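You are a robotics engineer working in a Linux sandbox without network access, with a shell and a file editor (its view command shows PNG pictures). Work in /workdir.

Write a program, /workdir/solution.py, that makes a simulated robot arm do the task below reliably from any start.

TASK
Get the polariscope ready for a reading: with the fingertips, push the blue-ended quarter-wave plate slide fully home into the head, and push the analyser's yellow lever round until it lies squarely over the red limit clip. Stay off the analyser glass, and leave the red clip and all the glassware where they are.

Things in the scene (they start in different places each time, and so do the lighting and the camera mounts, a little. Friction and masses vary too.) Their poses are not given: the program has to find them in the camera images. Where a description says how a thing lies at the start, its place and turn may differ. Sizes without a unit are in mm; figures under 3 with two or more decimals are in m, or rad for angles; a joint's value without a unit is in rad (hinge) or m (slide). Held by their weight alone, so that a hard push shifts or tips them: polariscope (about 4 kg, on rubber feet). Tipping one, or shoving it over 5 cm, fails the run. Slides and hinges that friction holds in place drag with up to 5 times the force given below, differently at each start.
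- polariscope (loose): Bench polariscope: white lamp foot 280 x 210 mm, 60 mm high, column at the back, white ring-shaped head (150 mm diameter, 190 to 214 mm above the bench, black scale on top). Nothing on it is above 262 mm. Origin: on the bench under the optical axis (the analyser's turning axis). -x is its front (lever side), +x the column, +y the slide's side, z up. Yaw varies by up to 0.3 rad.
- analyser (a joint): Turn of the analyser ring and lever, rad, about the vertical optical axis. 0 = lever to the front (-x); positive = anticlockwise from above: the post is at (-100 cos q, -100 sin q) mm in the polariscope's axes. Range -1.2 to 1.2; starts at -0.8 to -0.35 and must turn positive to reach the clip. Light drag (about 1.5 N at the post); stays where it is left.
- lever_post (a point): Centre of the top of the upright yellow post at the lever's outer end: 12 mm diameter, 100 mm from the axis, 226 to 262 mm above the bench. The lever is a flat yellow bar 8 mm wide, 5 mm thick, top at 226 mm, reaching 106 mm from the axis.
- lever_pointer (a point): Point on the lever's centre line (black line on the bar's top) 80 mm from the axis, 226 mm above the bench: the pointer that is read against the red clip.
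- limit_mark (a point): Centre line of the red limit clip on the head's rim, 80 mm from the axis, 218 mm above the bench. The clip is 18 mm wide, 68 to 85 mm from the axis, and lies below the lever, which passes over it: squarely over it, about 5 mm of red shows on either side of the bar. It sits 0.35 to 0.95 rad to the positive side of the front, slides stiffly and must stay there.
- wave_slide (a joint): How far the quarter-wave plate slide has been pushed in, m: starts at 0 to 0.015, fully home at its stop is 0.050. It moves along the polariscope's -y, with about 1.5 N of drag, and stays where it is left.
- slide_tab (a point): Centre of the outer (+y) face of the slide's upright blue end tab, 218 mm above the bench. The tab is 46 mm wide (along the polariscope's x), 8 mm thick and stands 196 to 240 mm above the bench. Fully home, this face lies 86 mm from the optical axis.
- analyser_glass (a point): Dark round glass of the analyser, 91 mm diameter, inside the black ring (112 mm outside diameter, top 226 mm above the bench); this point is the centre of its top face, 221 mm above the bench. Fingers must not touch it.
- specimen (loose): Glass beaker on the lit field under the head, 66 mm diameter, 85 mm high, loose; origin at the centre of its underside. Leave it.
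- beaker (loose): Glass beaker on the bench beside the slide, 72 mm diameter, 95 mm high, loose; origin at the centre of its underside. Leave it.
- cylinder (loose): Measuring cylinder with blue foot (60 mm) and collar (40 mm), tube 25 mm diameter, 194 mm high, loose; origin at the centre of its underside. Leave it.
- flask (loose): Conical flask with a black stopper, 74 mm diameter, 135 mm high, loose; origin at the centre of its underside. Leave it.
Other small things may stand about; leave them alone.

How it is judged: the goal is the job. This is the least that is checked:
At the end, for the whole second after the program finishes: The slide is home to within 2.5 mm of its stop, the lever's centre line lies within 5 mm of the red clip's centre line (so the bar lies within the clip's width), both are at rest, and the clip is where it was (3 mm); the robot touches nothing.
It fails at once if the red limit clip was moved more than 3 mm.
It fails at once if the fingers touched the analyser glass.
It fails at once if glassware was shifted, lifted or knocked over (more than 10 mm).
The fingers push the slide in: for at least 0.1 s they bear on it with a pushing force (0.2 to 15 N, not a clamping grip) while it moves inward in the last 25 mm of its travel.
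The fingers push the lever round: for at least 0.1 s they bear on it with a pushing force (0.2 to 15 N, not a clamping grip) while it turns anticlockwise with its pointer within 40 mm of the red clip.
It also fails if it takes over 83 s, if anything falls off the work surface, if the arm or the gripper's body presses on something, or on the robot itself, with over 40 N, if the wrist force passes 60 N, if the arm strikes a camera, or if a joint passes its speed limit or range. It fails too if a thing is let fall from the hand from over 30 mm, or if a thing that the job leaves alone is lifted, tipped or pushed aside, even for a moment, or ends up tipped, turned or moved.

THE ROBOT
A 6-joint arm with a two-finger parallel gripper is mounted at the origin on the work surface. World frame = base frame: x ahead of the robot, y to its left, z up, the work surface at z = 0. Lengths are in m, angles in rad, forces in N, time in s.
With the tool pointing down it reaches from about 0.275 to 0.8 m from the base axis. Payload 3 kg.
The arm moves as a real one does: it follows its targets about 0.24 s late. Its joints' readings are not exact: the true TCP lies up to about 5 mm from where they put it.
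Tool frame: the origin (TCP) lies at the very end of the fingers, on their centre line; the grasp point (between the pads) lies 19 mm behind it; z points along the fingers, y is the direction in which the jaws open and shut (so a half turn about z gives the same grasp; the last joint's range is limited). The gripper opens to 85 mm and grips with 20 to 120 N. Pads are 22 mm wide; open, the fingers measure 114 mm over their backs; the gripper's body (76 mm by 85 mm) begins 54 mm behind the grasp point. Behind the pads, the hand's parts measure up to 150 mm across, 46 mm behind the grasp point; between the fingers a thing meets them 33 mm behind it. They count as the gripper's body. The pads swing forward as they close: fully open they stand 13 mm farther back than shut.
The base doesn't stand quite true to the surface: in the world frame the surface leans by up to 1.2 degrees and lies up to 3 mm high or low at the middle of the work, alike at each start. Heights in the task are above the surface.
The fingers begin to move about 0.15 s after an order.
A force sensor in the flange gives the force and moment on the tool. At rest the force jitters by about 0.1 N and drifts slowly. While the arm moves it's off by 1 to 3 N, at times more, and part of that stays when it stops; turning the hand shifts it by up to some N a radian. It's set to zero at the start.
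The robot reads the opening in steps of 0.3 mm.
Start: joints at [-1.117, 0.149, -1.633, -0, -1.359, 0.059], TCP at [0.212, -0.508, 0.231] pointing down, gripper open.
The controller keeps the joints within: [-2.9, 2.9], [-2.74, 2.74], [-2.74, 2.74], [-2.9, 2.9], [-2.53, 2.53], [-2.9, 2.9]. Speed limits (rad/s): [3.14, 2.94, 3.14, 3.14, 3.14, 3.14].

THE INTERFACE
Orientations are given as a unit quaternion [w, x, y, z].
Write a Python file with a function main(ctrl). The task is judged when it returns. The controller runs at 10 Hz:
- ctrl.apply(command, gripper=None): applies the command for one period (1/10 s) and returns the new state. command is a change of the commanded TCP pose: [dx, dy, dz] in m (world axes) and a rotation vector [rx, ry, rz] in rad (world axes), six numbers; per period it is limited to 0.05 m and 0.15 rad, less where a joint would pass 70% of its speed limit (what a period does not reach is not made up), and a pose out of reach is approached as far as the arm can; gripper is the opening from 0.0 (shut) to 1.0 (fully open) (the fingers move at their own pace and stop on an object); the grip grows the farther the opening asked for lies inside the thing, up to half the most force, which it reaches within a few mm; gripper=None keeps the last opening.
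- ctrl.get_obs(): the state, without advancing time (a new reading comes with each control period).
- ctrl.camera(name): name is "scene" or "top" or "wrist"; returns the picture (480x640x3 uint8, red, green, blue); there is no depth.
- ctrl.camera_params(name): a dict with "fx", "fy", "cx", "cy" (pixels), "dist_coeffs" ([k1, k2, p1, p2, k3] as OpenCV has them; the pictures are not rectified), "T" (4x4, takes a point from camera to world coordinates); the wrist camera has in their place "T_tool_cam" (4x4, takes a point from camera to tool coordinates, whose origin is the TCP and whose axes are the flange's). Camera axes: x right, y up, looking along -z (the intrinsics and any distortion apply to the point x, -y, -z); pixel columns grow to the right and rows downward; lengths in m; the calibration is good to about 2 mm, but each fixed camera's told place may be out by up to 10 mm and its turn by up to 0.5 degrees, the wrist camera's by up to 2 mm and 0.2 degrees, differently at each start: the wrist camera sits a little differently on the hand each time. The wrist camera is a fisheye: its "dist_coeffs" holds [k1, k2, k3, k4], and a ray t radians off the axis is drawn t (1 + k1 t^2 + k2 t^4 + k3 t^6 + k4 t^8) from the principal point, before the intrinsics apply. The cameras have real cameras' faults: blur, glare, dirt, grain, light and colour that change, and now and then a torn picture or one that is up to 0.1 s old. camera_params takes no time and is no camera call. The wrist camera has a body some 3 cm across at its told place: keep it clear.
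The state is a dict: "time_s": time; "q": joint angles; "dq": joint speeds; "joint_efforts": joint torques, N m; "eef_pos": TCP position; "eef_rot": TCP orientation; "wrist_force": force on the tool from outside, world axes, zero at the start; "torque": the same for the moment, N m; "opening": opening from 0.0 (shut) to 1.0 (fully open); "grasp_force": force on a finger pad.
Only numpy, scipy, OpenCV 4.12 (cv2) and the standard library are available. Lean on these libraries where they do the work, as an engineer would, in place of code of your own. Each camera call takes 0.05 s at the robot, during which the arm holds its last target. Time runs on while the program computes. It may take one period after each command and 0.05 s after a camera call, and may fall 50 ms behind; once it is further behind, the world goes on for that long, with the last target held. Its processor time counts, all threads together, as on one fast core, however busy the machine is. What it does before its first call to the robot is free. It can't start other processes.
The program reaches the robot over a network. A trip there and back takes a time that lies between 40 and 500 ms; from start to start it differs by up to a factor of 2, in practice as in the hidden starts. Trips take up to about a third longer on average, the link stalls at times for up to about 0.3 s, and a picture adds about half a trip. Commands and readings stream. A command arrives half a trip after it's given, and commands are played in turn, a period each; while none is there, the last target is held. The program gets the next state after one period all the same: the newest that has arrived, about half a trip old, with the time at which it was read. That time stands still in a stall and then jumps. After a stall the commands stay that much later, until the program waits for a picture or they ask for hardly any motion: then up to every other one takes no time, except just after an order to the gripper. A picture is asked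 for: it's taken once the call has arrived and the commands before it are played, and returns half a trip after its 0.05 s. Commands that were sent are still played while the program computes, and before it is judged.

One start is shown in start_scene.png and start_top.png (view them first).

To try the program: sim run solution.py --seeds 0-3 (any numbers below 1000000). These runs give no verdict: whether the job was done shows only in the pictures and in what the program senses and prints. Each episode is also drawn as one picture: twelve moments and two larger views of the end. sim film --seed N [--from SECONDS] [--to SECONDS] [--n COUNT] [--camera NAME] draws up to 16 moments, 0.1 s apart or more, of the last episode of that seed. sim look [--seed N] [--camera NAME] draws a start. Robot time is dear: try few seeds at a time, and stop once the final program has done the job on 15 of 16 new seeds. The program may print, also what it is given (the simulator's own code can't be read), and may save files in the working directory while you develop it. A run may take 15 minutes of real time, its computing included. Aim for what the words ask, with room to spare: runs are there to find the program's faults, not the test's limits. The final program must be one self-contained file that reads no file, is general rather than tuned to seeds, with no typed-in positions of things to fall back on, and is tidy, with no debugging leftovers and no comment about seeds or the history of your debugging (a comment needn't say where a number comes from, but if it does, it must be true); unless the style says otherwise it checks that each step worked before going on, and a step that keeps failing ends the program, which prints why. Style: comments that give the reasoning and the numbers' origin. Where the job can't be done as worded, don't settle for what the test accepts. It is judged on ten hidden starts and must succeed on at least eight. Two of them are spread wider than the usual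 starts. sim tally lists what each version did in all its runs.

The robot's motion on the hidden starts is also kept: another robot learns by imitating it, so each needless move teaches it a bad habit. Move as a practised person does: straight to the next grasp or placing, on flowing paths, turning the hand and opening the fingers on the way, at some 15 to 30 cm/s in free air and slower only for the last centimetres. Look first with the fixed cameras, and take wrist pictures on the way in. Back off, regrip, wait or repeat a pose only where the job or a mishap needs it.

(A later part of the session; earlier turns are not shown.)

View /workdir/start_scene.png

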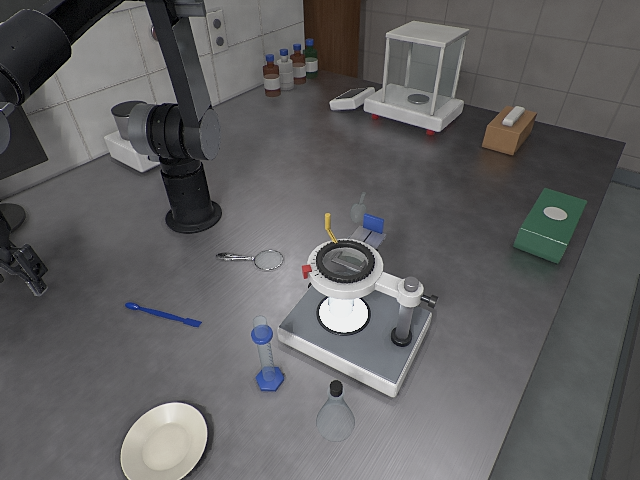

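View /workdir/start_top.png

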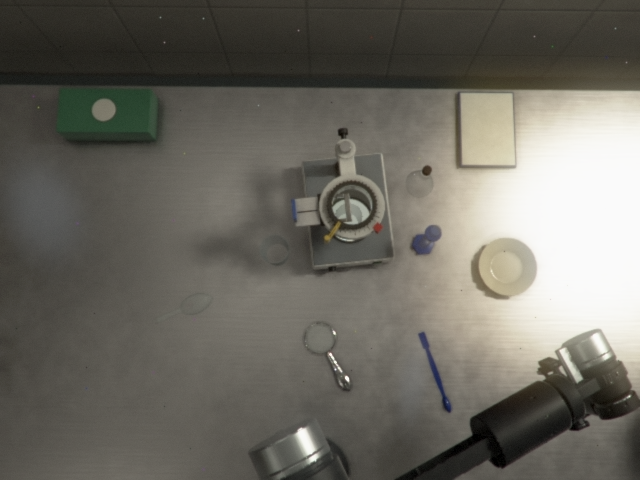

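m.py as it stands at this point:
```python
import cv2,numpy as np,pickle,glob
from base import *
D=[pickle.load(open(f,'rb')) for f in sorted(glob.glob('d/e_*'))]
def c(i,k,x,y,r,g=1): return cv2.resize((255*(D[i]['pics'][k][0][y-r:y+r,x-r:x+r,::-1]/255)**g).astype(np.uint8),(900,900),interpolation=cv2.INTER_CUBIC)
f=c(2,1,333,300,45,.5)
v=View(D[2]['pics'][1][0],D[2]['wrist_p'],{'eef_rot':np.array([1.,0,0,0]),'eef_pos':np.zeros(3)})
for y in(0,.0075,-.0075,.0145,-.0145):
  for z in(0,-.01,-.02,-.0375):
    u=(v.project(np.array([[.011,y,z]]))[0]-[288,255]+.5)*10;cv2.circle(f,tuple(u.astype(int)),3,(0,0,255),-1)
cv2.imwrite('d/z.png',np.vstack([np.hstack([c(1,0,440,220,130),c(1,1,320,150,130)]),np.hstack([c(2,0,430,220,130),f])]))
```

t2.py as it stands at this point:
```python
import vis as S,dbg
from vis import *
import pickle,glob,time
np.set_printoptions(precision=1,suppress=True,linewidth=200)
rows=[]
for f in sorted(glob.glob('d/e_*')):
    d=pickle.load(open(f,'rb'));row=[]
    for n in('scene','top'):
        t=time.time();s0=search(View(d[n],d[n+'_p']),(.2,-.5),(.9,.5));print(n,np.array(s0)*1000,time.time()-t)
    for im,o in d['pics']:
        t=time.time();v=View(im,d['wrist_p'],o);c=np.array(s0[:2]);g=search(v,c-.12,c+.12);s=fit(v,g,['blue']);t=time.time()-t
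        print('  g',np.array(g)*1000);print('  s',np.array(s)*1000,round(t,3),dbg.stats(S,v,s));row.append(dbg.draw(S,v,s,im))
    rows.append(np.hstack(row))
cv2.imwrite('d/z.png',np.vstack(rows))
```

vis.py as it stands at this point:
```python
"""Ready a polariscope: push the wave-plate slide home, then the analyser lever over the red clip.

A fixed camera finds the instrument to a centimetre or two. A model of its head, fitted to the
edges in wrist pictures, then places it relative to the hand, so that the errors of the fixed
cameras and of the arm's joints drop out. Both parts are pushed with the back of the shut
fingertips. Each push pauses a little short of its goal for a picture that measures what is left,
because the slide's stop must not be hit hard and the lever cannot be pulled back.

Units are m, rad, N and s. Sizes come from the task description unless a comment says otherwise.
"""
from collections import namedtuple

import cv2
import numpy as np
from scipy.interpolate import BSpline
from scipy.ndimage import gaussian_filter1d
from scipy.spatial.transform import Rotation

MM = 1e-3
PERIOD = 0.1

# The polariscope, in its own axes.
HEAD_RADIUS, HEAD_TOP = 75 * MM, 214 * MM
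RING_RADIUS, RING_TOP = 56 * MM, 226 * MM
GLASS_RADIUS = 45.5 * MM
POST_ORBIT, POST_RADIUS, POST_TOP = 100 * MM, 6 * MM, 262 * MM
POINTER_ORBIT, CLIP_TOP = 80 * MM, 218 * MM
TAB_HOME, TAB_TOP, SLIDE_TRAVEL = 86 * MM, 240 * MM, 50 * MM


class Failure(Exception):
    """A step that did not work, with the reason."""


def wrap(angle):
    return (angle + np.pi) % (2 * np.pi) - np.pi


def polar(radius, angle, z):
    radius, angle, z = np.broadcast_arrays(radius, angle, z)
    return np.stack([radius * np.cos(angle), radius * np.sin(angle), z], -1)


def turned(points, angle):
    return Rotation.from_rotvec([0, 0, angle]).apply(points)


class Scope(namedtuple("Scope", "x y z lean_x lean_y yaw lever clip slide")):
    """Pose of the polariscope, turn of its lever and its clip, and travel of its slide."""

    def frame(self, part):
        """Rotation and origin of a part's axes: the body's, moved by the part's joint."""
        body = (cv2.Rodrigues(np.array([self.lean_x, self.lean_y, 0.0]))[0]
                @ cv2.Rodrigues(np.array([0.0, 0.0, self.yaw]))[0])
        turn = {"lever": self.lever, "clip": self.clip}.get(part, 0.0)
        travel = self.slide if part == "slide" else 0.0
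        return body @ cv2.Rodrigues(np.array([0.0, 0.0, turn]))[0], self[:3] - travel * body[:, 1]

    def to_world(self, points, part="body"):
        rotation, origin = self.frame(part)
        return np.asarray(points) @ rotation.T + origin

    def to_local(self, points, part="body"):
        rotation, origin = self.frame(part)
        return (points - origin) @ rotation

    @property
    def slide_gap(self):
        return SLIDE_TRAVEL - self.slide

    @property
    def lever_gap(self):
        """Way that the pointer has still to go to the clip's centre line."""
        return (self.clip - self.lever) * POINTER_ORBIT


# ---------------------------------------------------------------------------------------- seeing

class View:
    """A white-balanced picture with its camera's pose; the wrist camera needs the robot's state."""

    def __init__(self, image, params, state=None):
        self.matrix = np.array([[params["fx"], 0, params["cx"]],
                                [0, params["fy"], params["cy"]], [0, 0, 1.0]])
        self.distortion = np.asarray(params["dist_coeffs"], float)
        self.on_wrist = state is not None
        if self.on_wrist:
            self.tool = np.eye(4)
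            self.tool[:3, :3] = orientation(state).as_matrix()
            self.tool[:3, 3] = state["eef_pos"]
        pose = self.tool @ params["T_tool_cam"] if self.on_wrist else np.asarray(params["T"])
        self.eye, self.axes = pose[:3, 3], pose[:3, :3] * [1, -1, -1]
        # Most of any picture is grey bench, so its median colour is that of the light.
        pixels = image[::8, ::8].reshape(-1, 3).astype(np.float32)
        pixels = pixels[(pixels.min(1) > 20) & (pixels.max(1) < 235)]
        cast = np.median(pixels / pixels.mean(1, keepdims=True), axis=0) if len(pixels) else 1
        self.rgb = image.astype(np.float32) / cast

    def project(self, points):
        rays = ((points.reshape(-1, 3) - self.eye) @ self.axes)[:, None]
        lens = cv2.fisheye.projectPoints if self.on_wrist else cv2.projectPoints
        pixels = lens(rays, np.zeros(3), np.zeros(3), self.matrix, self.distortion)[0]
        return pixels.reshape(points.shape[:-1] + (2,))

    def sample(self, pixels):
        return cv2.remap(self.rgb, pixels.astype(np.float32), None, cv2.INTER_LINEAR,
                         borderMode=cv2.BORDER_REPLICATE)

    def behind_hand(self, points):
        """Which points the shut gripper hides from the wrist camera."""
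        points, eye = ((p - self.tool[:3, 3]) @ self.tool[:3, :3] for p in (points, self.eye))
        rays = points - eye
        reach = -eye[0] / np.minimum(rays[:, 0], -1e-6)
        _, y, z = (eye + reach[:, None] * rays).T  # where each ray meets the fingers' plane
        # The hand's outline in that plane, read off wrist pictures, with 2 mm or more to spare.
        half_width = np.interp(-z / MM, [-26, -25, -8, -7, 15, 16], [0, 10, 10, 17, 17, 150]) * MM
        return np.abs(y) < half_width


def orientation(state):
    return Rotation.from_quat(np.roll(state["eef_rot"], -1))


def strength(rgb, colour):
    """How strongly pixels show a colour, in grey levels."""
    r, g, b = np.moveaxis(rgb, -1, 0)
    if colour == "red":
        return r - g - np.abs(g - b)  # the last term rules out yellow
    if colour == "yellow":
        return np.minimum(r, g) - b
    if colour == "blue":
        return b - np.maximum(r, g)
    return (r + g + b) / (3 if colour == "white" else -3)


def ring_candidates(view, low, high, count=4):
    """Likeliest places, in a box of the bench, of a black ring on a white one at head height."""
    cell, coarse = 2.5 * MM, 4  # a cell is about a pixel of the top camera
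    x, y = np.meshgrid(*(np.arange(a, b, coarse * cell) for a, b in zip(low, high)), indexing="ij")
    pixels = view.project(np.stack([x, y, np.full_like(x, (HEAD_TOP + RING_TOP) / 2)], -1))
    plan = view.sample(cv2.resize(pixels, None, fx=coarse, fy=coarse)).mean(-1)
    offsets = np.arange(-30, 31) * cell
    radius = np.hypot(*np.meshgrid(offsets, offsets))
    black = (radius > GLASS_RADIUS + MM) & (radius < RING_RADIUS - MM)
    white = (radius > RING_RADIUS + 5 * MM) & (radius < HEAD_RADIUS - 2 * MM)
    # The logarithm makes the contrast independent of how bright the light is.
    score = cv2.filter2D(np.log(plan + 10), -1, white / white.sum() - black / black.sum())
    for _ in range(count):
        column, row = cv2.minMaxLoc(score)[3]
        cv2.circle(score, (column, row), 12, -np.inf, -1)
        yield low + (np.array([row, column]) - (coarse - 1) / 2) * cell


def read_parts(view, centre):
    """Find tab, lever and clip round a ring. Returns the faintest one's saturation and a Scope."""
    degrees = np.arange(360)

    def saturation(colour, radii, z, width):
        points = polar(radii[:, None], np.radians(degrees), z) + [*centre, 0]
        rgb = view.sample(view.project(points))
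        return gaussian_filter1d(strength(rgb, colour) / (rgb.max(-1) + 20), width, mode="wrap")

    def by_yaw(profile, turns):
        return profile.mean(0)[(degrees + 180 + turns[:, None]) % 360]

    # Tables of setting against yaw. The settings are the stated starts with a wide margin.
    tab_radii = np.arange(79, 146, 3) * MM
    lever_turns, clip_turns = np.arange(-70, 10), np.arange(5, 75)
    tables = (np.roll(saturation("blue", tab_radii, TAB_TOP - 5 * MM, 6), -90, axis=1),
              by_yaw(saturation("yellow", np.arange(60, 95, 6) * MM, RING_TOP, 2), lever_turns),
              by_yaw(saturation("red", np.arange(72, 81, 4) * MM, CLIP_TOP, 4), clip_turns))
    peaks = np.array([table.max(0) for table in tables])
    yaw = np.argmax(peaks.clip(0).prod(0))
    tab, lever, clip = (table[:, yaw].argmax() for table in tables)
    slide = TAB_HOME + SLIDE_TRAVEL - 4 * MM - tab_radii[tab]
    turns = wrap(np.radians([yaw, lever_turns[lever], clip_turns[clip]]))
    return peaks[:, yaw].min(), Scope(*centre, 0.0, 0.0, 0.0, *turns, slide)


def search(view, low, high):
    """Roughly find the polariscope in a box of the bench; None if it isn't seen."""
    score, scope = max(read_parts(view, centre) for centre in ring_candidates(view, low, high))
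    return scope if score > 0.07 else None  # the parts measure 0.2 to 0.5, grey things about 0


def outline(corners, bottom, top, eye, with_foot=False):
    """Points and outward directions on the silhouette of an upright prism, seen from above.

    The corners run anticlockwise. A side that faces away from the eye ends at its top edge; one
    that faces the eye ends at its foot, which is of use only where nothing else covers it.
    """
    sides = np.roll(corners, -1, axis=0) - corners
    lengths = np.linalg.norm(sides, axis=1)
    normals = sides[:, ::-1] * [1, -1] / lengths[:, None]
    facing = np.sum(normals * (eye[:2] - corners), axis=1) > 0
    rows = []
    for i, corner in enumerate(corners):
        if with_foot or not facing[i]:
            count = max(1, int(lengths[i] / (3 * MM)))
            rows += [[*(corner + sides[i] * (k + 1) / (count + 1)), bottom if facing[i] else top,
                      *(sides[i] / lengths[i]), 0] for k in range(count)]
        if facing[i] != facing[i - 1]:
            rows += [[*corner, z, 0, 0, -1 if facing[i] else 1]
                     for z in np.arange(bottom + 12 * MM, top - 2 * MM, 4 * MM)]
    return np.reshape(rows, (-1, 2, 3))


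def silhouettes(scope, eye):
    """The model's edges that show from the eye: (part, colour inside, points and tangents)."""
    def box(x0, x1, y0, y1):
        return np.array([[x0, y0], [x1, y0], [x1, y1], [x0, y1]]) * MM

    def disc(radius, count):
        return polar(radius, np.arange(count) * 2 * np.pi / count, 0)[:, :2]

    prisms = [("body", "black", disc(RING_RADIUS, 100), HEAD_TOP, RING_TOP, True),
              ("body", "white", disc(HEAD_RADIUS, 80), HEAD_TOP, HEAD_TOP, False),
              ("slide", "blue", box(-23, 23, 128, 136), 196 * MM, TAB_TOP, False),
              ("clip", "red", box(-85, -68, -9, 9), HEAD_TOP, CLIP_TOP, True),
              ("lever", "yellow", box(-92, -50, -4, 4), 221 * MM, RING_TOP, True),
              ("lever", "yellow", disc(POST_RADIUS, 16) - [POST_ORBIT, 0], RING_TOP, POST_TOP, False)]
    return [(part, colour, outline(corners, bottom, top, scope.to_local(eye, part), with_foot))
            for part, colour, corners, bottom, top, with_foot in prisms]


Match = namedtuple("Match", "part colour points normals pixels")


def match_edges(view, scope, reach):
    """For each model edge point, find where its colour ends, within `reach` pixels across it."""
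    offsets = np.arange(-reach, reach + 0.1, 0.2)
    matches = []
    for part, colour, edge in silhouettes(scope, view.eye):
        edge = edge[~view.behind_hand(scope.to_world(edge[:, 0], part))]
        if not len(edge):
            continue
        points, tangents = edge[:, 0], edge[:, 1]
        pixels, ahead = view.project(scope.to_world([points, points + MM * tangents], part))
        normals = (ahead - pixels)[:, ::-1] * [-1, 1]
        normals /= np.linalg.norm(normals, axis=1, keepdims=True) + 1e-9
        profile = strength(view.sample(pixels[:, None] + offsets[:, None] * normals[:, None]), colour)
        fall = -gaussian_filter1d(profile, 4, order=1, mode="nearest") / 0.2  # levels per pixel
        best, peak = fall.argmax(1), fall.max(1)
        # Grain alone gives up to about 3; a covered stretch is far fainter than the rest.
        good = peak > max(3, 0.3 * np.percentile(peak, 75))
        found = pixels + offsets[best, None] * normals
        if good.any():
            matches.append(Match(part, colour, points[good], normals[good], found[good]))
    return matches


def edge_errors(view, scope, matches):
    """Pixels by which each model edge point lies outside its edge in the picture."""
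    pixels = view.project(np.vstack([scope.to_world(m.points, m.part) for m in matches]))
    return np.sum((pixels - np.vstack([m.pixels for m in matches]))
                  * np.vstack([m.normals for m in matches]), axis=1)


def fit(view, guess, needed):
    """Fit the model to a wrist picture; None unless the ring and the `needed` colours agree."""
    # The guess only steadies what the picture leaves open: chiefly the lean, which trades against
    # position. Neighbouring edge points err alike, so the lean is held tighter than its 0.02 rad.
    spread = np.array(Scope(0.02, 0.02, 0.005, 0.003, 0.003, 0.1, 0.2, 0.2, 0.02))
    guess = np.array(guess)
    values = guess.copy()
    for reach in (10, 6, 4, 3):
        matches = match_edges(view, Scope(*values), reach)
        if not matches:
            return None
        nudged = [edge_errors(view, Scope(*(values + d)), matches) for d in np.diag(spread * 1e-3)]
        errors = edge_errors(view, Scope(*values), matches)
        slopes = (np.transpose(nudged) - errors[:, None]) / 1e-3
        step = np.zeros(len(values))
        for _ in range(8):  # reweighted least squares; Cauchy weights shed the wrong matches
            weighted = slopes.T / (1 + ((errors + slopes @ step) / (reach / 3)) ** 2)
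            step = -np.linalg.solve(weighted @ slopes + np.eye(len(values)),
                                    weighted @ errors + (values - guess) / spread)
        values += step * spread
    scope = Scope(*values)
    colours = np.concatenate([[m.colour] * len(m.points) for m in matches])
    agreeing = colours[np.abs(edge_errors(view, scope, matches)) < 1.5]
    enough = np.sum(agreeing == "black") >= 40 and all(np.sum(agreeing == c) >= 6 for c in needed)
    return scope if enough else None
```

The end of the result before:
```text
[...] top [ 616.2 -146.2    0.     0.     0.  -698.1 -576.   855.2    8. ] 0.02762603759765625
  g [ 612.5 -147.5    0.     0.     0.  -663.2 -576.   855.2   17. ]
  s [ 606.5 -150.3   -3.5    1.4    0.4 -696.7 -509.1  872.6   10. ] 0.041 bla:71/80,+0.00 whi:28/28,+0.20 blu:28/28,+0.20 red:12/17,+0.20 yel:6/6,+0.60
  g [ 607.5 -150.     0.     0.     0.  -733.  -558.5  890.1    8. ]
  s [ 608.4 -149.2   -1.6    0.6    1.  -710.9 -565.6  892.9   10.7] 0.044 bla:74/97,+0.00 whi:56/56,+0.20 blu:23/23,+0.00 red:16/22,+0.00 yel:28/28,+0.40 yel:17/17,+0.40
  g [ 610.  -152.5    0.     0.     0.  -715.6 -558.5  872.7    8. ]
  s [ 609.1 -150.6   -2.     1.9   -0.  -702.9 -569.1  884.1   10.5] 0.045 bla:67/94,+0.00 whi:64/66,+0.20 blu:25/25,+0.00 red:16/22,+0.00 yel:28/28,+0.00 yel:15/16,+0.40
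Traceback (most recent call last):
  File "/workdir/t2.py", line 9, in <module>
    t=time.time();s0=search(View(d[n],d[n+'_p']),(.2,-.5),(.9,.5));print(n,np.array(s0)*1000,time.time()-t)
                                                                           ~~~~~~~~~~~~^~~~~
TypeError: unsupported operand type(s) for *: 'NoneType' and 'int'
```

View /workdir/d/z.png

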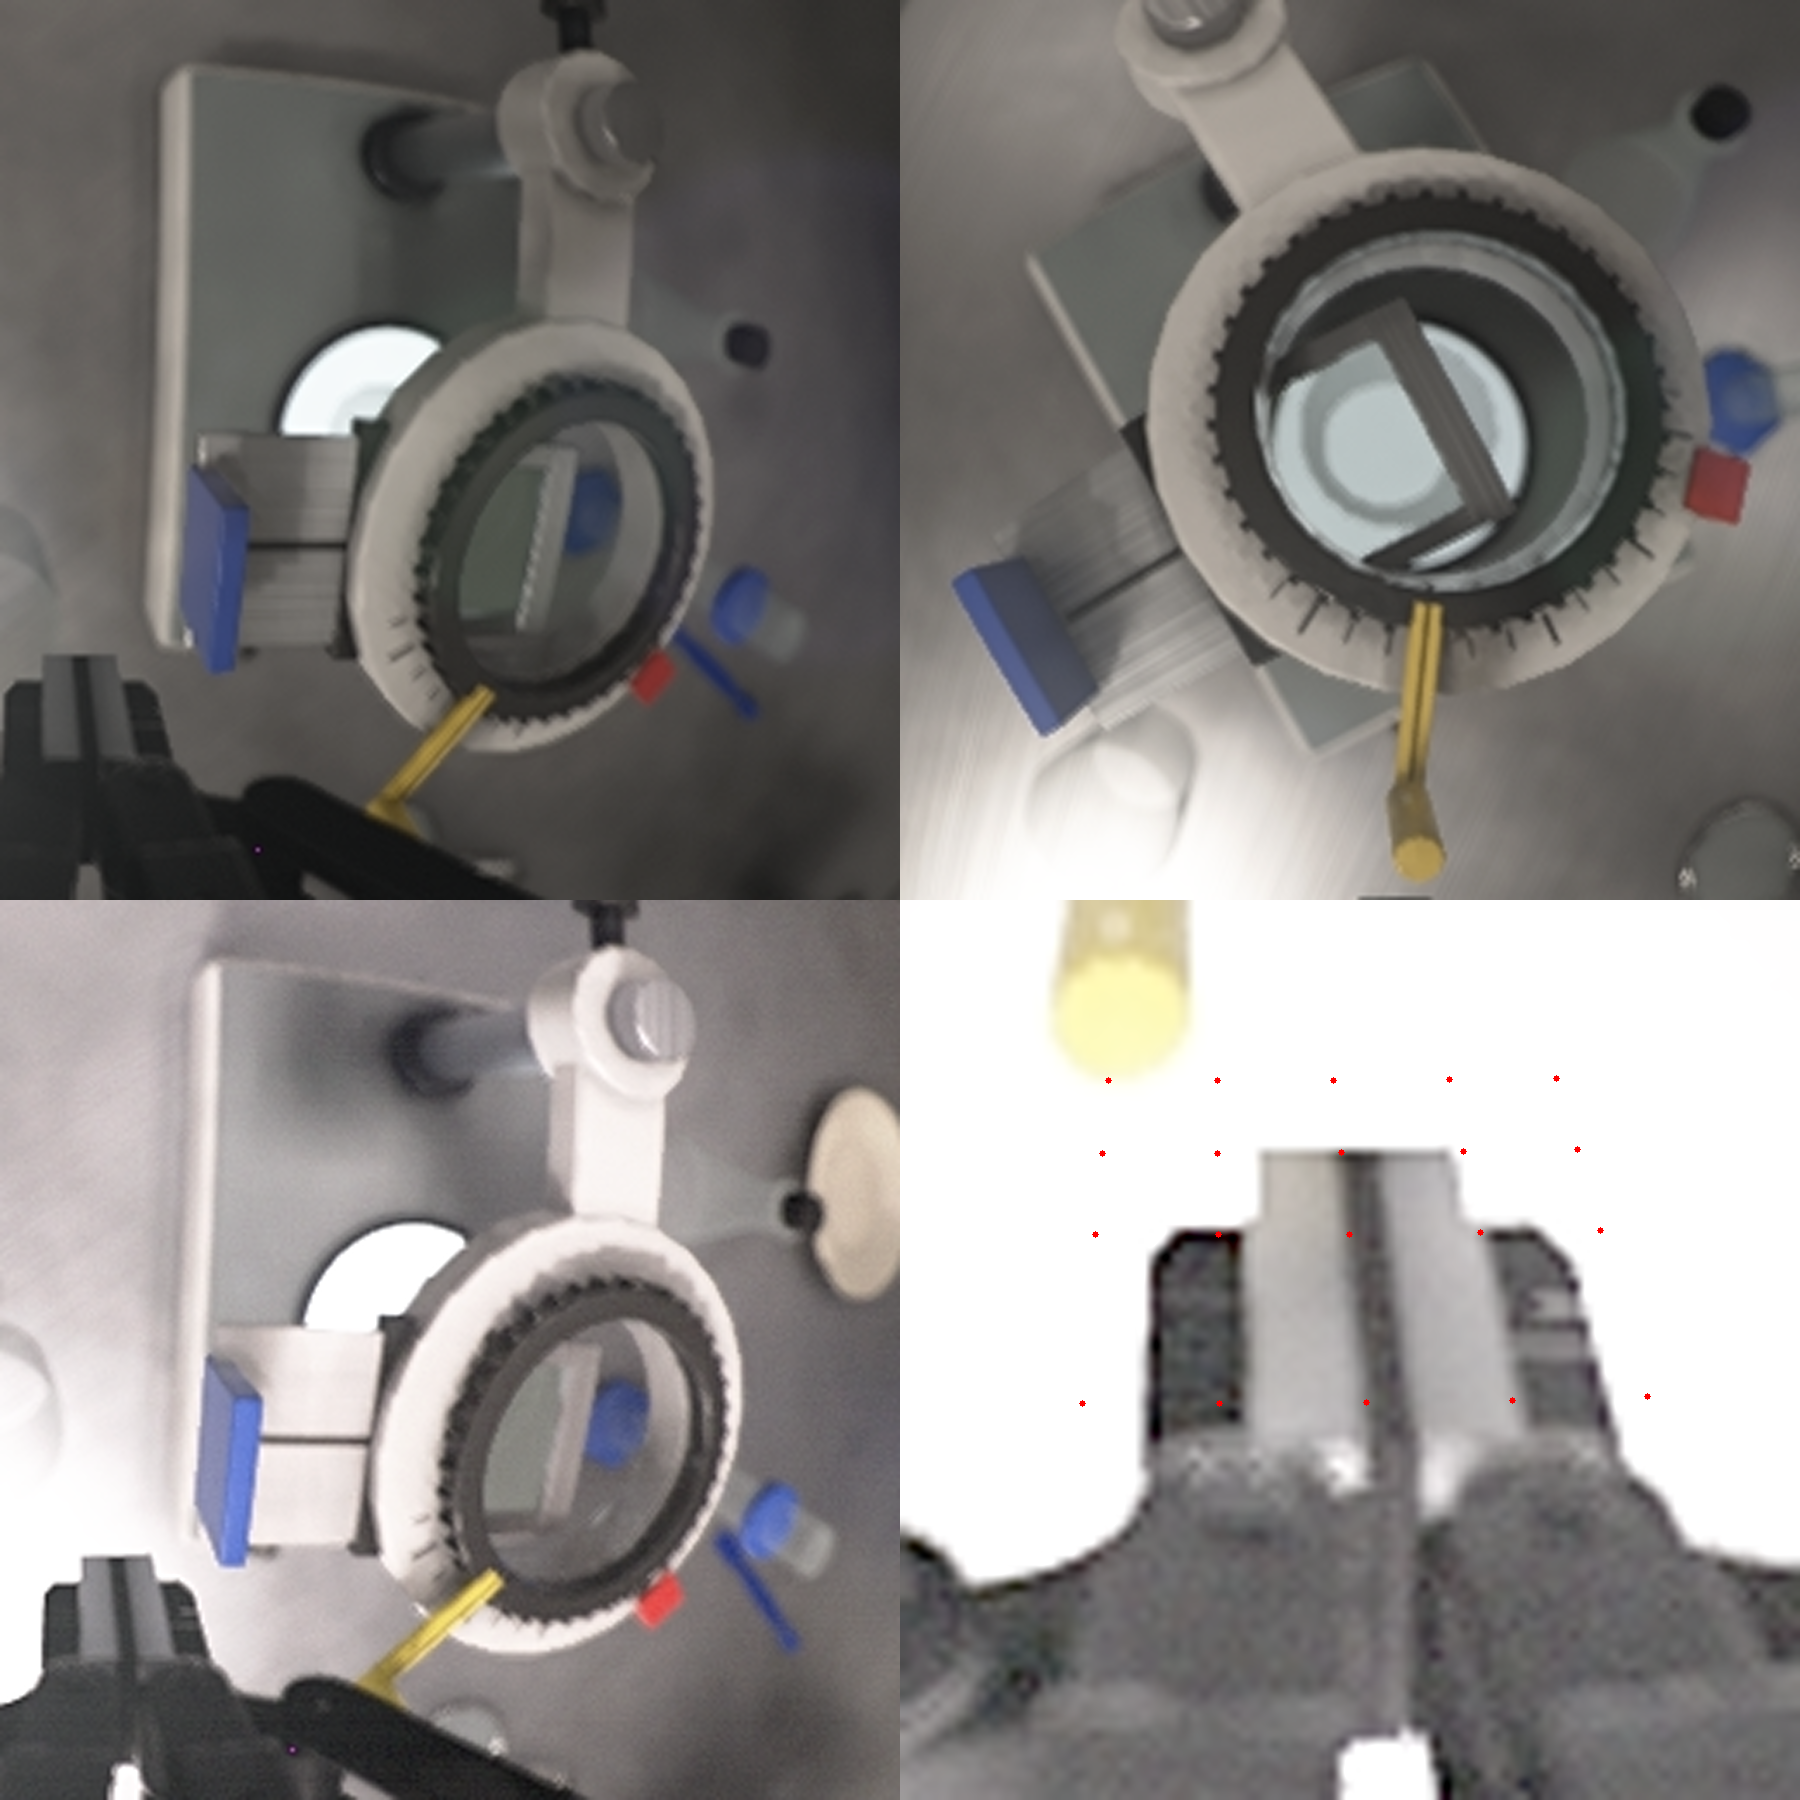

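```bash
cd /workdir; sed -i "s/in('scene','top')/in('top',)/" t2.py; python3 t2.py | grep -v ' g '; sed 's/0.003, 0.003/0.03, 0.03/' vis.py > vis2.py; sed 's/vis /vis2 /; s/z.png/z2.png/' t2.py > t3.py; python3 t3.py | grep ' s '
```

View /workdir/d/z.png

```text
top [ 516.3  -11.2    0.     0.     0.   506.1 -680.7  610.9   14. ] 0.028856992721557617
  s [ 522.5  -28.3   -1.3    1.6    0.3  511.7 -638.2  614.4   12.9] 0.035 bla:73/79,+0.20 whi:29/29,+0.00 blu:27/27,+0.20 red:3/5,+1.40 yel:9/9,+0.00
  s [ 521.4  -25.4    1.1    0.2    0.5  504.  -673.1  629.2   13.9] 0.039 bla:66/96,+0.00 whi:55/56,+0.20 blu:26/26,+0.00 red:17/22,+0.20 yel:28/28,+0.40 yel:20/20,+0.40
  s [ 522.3  -26.5    0.8    1.7    0.6  504.4 -672.4  635.1   13.8] 0.037 bla:66/96,-0.20 whi:66/66,+0.20 blu:26/26,+0.00 red:16/22,+0.20 yel:28/28,+0.00 yel:15/17,+0.20
top [ 616.2 -146.2    0.     0.     0.  -698.1 -576.   855.2    8. ] 0.024930953979492188
  s [ 606.5 -150.3   -3.5    1.4    0.4 -696.7 -509.1  872.6   10. ] 0.034 bla:71/80,+0.00 whi:28/28,+0.20 blu:28/28,+0.20 red:12/17,+0.20 yel:6/6,+0.60
  s [ 608.4 -149.2   -1.6    0.6    1.  -710.9 -565.6  892.9   10.7] 0.039 bla:74/97,+0.00 whi:56/56,+0.20 blu:23/23,+0.00 red:16/22,+0.00 yel:28/28,+0.40 yel:17/17,+0.40
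  s [ 609.1 -150.6   -2.     1.9   -0.  -702.9 -569.1  884.1   10.5] 0.041 bla:67/94,+0.00 whi:64/66,+0.20 blu:25/25,+0.00 red:16/22,+0.00 yel:28/28,+0.00 yel:15/16,+0.40
top [ 646.2  -93.8    0.     0.     0.  -593.4 -767.9  698.1    8. ] 0.026386737823486328
  s [ 640.5  -95.3   -2.8    1.2    1.5 -603.7 -683.9  733.4    8.8] 0.033 bla:70/80,+0.10 whi:26/27,+0.00 blu:28/28,+0.20 red:4/10,+1.90 yel:12/12,+0.50
  s [ 641.6  -94.2   -0.3    0.3    0.8 -621.6 -740.8  756.3    8.2] 0.036 bla:67/96,+0.00 whi:45/47,+0.00 blu:33/33,+0.20 red:17/22,+0.20 yel:28/28,+0.20 yel:21/21,+0.80
  s [ 642.2  -94.8   -0.1    1.3    0.7 -617.6 -742.   756.8    8.4] 0.036 bla:65/96,+0.00 whi:49/51,+0.20 blu:34/34,+0.10 red:16/22,+0.20 yel:28/28,+0.20 yel:21/21,+0.40
  s [ 521.9  -25.8   -0.5   10.1    2.7  504.7 -638.9  627.5   12.7] 0.035 bla:74/80,+0.20 whi:28/28,-0.10 blu:27/27,+0.20 red:4/6,+1.30 yel:9/9,+0.00
  s [ 520.3  -25.1    1.2    1.5    6.3  505.8 -676.   626.3   14. ] 0.039 bla:67/97,+0.00 whi:55/56,+0.20 blu:26/26,+0.00 red:18/22,+0.20 yel:28/28,+0.40 yel:20/20,+0.40
  s [ 520.4  -23.     0.9   19.3    9.9  507.8 -683.4  629.2   14.3] 0.038 bla:69/96,+0.00 whi:66/66,+0.20 blu:25/26,+0.20 red:16/22,+0.20 yel:28/28,+0.20 yel:15/17,+0.40
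  s [ 605.9 -146.1   -2.3   19.4    6.6 -705.3 -517.5  878.7    9.9] 0.034 bla:70/78,+0.00 whi:29/30,+0.00 blu:26/27,+0.40 red:13/15,+0.20 yel:5/5,+0.40
  s [ 606.5 -146.9   -1.6   12.2   10.3 -707.4 -567.8  886.4   10.8] 0.041 bla:72/96,+0.00 whi:56/56,+0.20 blu:22/22,+0.00 red:16/22,+0.00 yel:28/28,+0.40 yel:17/17,+0.60
  s [ 608.9 -146.4   -1.8   22.7    0.6 -697.1 -577.3  874.7   11.1] 0.043 bla:63/95,+0.00 whi:64/66,+0.20 blu:26/26,+0.20 red:18/22,+0.00 yel:28/28,+0.00 yel:15/16,+0.50
  s [ 636.8  -91.1   -2.1   20.4   22.3 -601.3 -700.5  720.2    9. ] 0.037 bla:66/80,+0.20 whi:26/27,-0.20 blu:28/28,+0.30 red:4/10,+1.70 yel:12/12,+0.50
  s [ 640.   -92.9   -0.3    6.3    8.4 -619.8 -741.2  752.9    8.3] 0.039 bla:71/96,+0.00 whi:45/46,+0.00 blu:33/33,+0.20 red:18/22,+0.20 yel:28/28,+0.20 yel:21/21,+0.80
  s [ 641.4  -91.4   -0.    18.1    4.9 -613.8 -744.6  750.1    9. ] 0.038 bla:62/96,+0.00 whi:49/51,+0.20 blu:35/35,+0.20 red:19/22,+0.20 yel:28/28,+0.30 yel:21/21,+0.40
```

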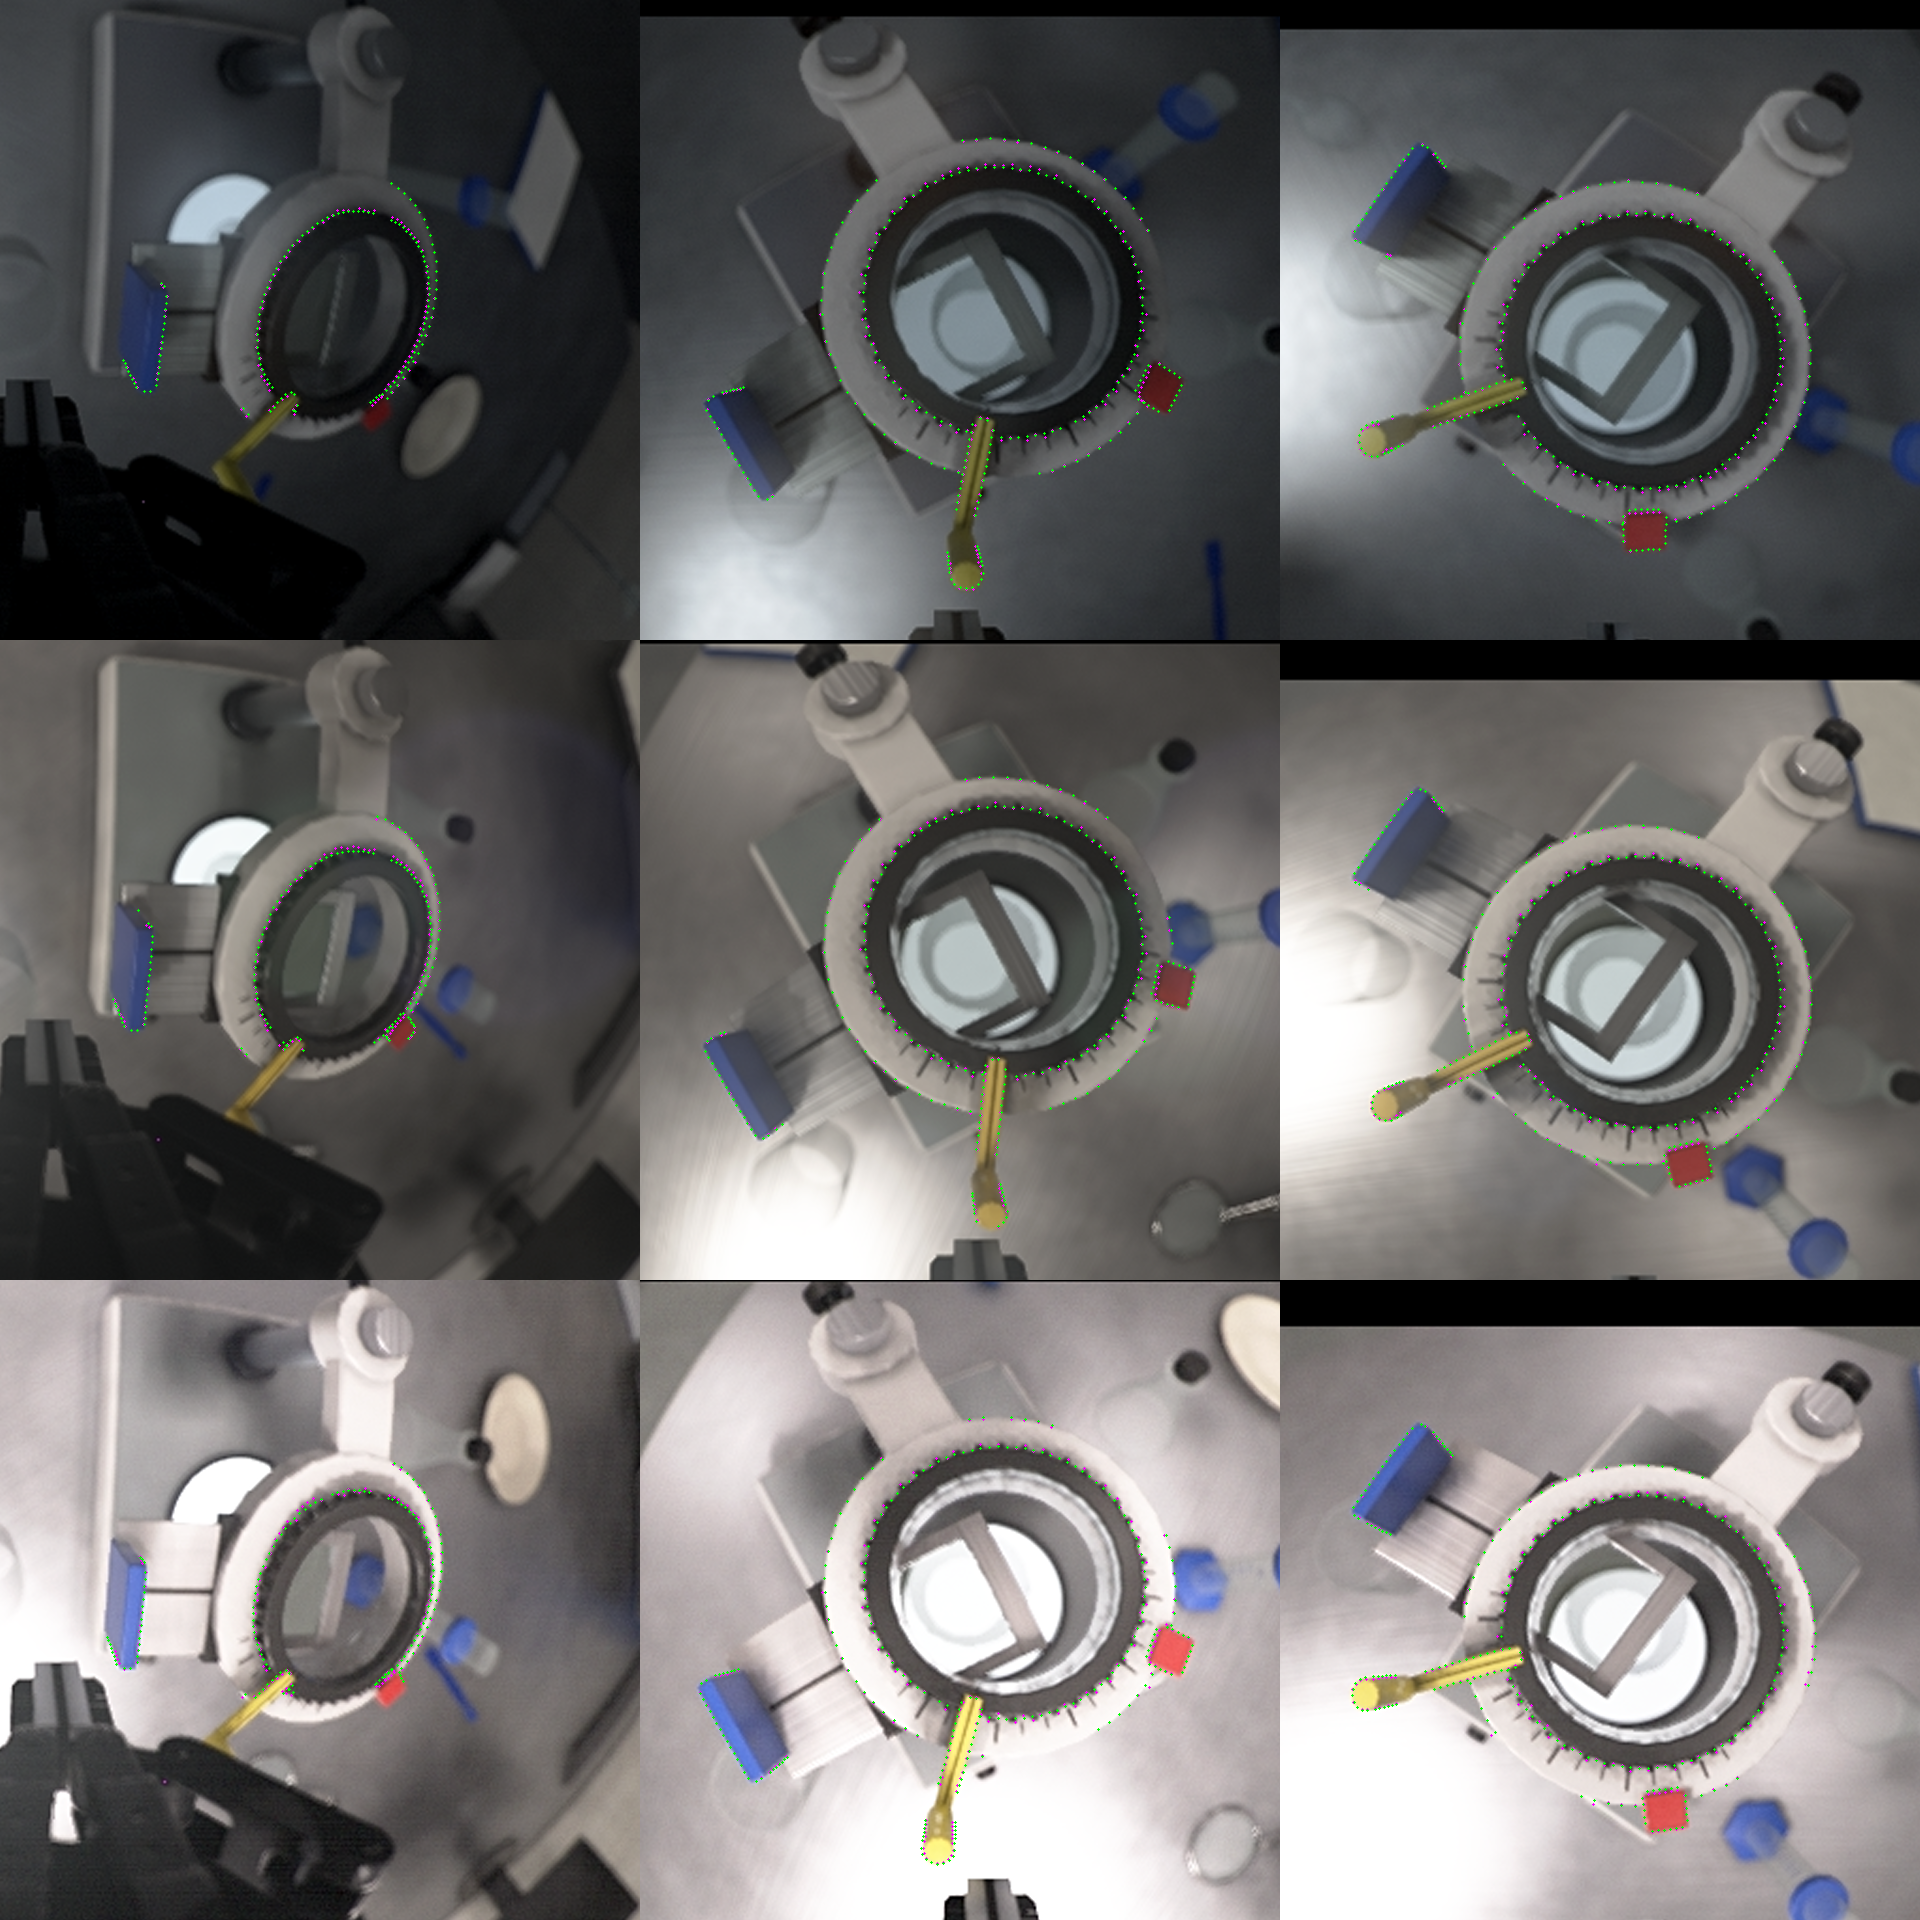

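```bash
cd /workdir; cat > m.py <<'E'
import cv2,numpy as np,pickle,glob
np.set_printoptions(precision=4,suppress=True,linewidth=200)
D=[pickle.load(open(f,'rb')) for f in sorted(glob.glob('d/e_*'))]
q=np.array([o['q'] for d in D for _,o in d['log']]);p=np.array([o['eef_pos'] for d in D for _,o in d['log']])
r=p[:,0]*np.cos(q[:,0])+p[:,1]*np.sin(q[:,0]);print(q[r.argmax()],p[r.argmax()])
for sg in(1,-1):
    A=np.c_[np.ones(len(q)),np.exp(-1j*q[:,1]),np.exp(-1j*(q[:,1]+sg*q[:,2]))];x=np.linalg.lstsq(A,r+1j*p[:,2],rcond=None)[0];print(x,abs(x),abs(A@x-r-1j*p[:,2]).max())
a=cv2.imread('pics/look_17.png')[270:370,200:300];b=cv2.imread('pics/look_14.png')[200:290,0:90]
cv2.imwrite('d/z.png',np.hstack([cv2.resize((255*(i/255)**.6).astype(np.uint8),(700,700),interpolation=cv2.INTER_CUBIC) for i in(a,b)]))
E
python3 m.py
```

View /workdir/d/z.png

```text
[ 0.0911  0.6549 -0.8618  0.0001 -1.6249  0.6846] [0.733  0.0345 0.2905]
[ 0.4311-0.1914j  0.1247+0.6452j -0.1553+0.0695j] [0.4717 0.6571 0.1702] 0.052120521791342134
[-0.0002-0.0312j  0.0001+0.3762j  0.0037+0.5044j] [0.0312 0.3762 0.5044] 0.0027927042187755545
```

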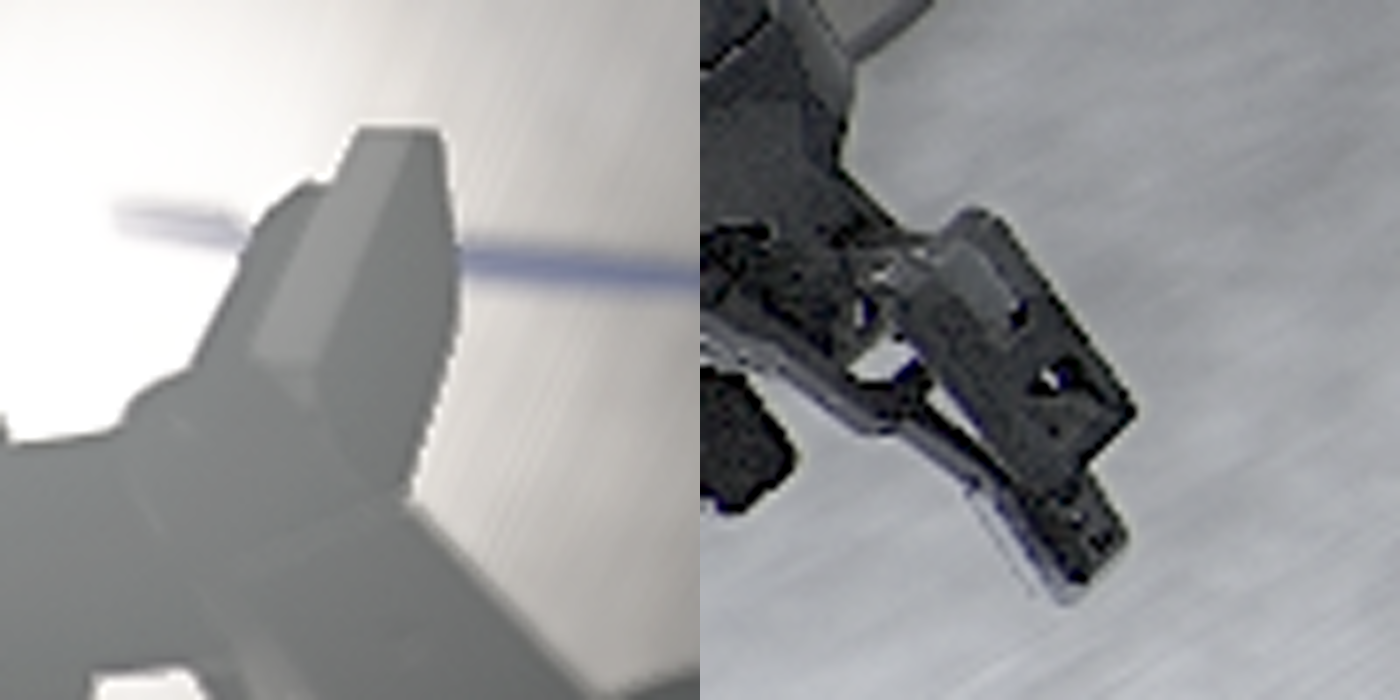

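```bash
cd /workdir; python3 - <<'E'
s=open('vis.py').read()
a=s.index("    def behind_hand");b=s.index("def orientation")
s=s[:a]+'''    def behind_hand(self, points):
        """Which points the shut gripper hides from the wrist camera."""
        across, down = (self.project(points) - self.project(self.tool[:3, 3])).T
        # The hand's upper outline in pixels from the TCP, read off wrist pictures, plus a margin.
        return down > np.interp(np.abs(across), [15, 16, 28, 32, 55, 170], [-13, -6, -6, 19, 19, 75])


'''+s[b:]
s=s.replace("0.005, 0.003, 0.003","0.005, 0.008, 0.008")
open('vis.py','w').write(s)
E
cat > mot.py <<'E'


# ---------------------------------------------------------------------------------------- moving

FREE_SPEED, TURN_RATE, ACCELERATION = 0.28, 1.0, 0.5


def curve(*poses, speed=FREE_SPEED):
    """Rows of (x, y, z, yaw, speed limit) from the first pose to the last, bent by those between."""
    degree = min(2, len(poses) - 1)
    knots = np.r_[[0] * degree, np.linspace(0, 1, len(poses) - degree + 1), [1] * degree]
    return np.c_[BSpline(knots, np.array(poses), degree)(np.linspace(0, 1, 100)), np.full(100, speed)]


def schedule(path):
    """One pose per period along a path, from rest to rest, within its speed limits."""
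    path = path[np.r_[True, np.abs(np.diff(path[:, :4], axis=0)).max(1) > 1e-9]]
    steps = np.abs(np.diff(path[:, :4], axis=0))
    lengths = np.linalg.norm(steps[:, :3], axis=1) + 1e-9
    speed = np.r_[0, np.minimum(path[1:, 4], TURN_RATE * lengths / (steps[:, 3] + 1e-9))[:-1], 0]
    way = np.r_[0, np.cumsum(lengths)]
    speed = np.sqrt(np.min(speed ** 2 + 2 * ACCELERATION * np.abs(way - way[:, None]), axis=1))
    times = np.r_[0, np.cumsum(2 * lengths / (speed[:-1] + speed[1:]))]
    ticks = np.linspace(0, times[-1], int(times[-1] / PERIOD) + 2)[1:]
    return np.transpose([np.interp(ticks, times, column) for column in path[:, :4].T])


class Robot:
    """Keeps track of the commanded pose (x, y, z, yaw); the shut fingers point down throughout."""

    def __init__(self, ctrl):
        self.ctrl = ctrl
        self.state = ctrl.get_obs()
        self.target = self.pose

    @property
    def pose(self):
        x, y, _ = orientation(self.state).apply([1, 0, 0])
        return np.r_[self.state["eef_pos"], np.arctan2(y, x)]

    def step(self, pose):
        dx, dy, dz, turn = pose - self.target
        self.state = self.ctrl.apply([dx, dy, dz, 0, 0, turn], gripper=0.0)
        self.target = pose

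    def follow(self, *curves):
        for pose in schedule(np.vstack(curves)):
            self.step(pose)

    def look(self):
        for _ in range(4):
            self.step(self.target)
        image = self.ctrl.camera("wrist")
        self.state = self.ctrl.get_obs()
        return View(image, self.ctrl.camera_params("wrist"), self.state)
E
cat > rec.py <<'E'


import pickle as _pk, os as _os
_main=main
class _Rec:
    def __init__(s,c): s.c=c; s.D={'log':[],'pics':[],'o0':c.get_obs(),**{n+'_p':c.camera_params(n) for n in('top','scene','wrist')}}
    def get_obs(s): return s.c.get_obs()
    def camera_params(s,n): return s.c.camera_params(n)
    def apply(s,cmd,gripper=None):
        o=s.c.apply(cmd,gripper); s.D['log'].append((np.array(cmd),o)); return o
    def camera(s,n):
        im=s.c.camera(n); s.D['pics'].append((n,im,s.c.get_obs(),len(s.D['log']))); return im
_fit=fit
_F=[]
def fit(v,g,n):
    r=_fit(v,g,n); _F.append((len(_R.D['pics'])-1,tuple(g),n,None if r is None else tuple(r))); return r
def main(ctrl):
    global _R
    _R=_Rec(ctrl); _F.clear(); _R.D['fits']=_F
    try: _main(_R)
    finally:
        k='%06d'%(int(abs(_R.D['top_p']['T'][0,3])*1e8)%1000000); print('id',k)
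        _pk.dump(_R.D,open('d/r_%s.pkl'%k,'wb'))
E
cat > ex2m.py <<'E'

def at_slide(s,y,z): return np.r_[s.to_world([0,y,z]),s.yaw]
def at_lever(s,q,back,z): return np.r_[s._replace(lever=q).to_world([-POST_ORBIT,back,z],'lever'),s.yaw+q]
def main(ctrl):
    np.set_printoptions(precision=1,suppress=True,linewidth=200)
    R=Robot(ctrl)
    s=search(View(ctrl.camera('top'),ctrl.camera_params('top')),(.2,-.5),(.9,.5))
    h=at_slide(s,.16,.285);a=R.target
    m1=a+.15*(h-a);m1[2]=.305;m2=a+.9*(h-a);m2[2]=.305
    R.follow(curve(a,m1,m2,h))
    v=R.look();c=np.array(s[:2]);s=fit(v,search(v,c-.12,c+.12),['blue'])
    def rep(n,part): print(n,np.array(s)*1000,'gap %.1f %.1f'%(s.slide_gap*1e3,s.lever_gap*1e3),'tcp',s.to_local(R.pose[:3],part)*1e3,'tgt',s.to_local(R.target[:3],part)*1e3)
    rep('hover','slide')
    y=TAB_HOME+s.slide_gap;z=.228
    R.follow(curve(R.target,at_slide(s,y+.03,z+.01),at_slide(s,y+.028,z),at_slide(s,y+.018,z)),curve(at_slide(s,y+.018,z),at_slide(s,.086+.019,z),speed=.04))
    s=fit(R.look(),s,['blue']);rep('mid','slide')
    d=np.r_[-s.frame('body')[0][:,1],0]
    R.follow(curve(R.target,R.target+d*(s.slide_gap-.002),speed=.02))
    s=fit(R.look(),s,['blue']);rep('near','slide')
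    f0=R.state['wrist_force']@d[:3]
    for k in range(30):
        R.step(R.target+d*.0002)
        if f0-R.state['wrist_force']@d[:3]>4: break
    s=fit(R.look(),s,['blue']);rep('home','slide')
    e=at_lever(s,s.lever,.03,.25)
    R.follow(curve(R.target,at_slide(s,.11,z+.003),at_slide(s,.11,.25),e))
    s=fit(R.look(),s,['blue']);rep('lev0','lever')
    R.follow(curve(R.target,*[at_lever(s,q,.014,.25) for q in np.linspace(s.lever,s.clip-.1,20)],speed=.07))
    s=fit(R.look(),s._replace(lever=s.clip-.1),['blue']);rep('lev1','lever')
    d=np.r_[-s.frame('lever')[0][:,1]*.1,1]
    R.follow(curve(R.target,R.target+d*(s.clip-s.lever),speed=.03))
    s=fit(R.look(),s._replace(lever=s.clip),['blue']);rep('lev2','lever')
    R.follow(curve(R.target,at_lever(s,s.lever,.028,.252),at_lever(s,s.lever,.03,.29)))
    s=fit(R.look(),s,['blue']);rep('end','lever')
E
cat vis.py mot.py ex2m.py rec.py > ex2.py; sim run ex2.py --seeds 3-4
```

```text
seed 3: stopped at 7.27 s: the program stopped with an error, or used up its computing time (7.27 s)
  peaks (forces smoothed over 0.04 s; joint_speed as a share of its limit): {'wrist_N': 9.08, 'joint_speed': 0.17}
  printed:
    Traceback (most recent call last):
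      File "/workdir/ex2.py", line 388, in main
        try: _main(_R)
             ~~~~~^^^^
      File "/workdir/ex2.py", line 350, in main
        s=fit(R.look(),s,['blue']);rep('mid','slide')
                                   ~~~^^^^^^^^^^^^^^^
      File "/workdir/ex2.py", line 346, in rep
        def rep(n,part): print(n,np.array(s)*1000,'gap %.1f %.1f'%(s.slide_gap*1e3,s.lever_gap*1e3),'tcp',s.to_local(R.pose[:3],part)*1e3,'tgt',s.to_local(R.target[:3],part)*1e3)
                                 ~~~~~~~~~~~^~~~~
    TypeError: unsupported operand type(s) for *: 'NoneType' and 'int'
    hover [ 612.2 -193.3   -2.7    9.6    2.4   64.8 -360.5  519.     3.1] gap 46.9 70.4 tcp [  2.8 160.  287. ] tgt [  3.  160.4 286.2]
    id 318125
seed 4: stopped at 7.47 s: the program stopped with an error, or used up its computing time (7.47 s)
  peaks (forces smoothed over 0.04 s; joint_speed as a share of its limit): {'wrist_N': 2.91, 'joint_speed': 0.2}
  printed:
    Traceback (most recent call last):
      File "/workdir/ex2.py", line 388, in main
        try: _main(_R)
             ~~~~~^^^^
      File "/workdir/ex2.py", line 350, in main
        s=fit(R.look(),s,['blue']);rep('mid','slide')
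                                   ~~~^^^^^^^^^^^^^^^
      File "/workdir/ex2.py", line 346, in rep
        def rep(n,part): print(n,np.array(s)*1000,'gap %.1f %.1f'%(s.slide_gap*1e3,s.lever_gap*1e3),'tcp',s.to_local(R.pose[:3],part)*1e3,'tgt',s.to_local(R.target[:3],part)*1e3)
                                 ~~~~~~~~~~~^~~~~
    TypeError: unsupported operand type(s) for *: 'NoneType' and 'int'
    hover [ 621.5   -1.3   -0.7    0.     5.   156.6 -366.7  742.7    2.6] gap 47.4 88.8 tcp [ -5.8 168.4 286.3] tgt [ -5.5 169.  285.6]
    id 088454
seed 3 drawn, picture: /workdir/pics/film_7_3.png
seed 4 drawn, picture: /workdir/pics/film_7_4.png
2 run
```

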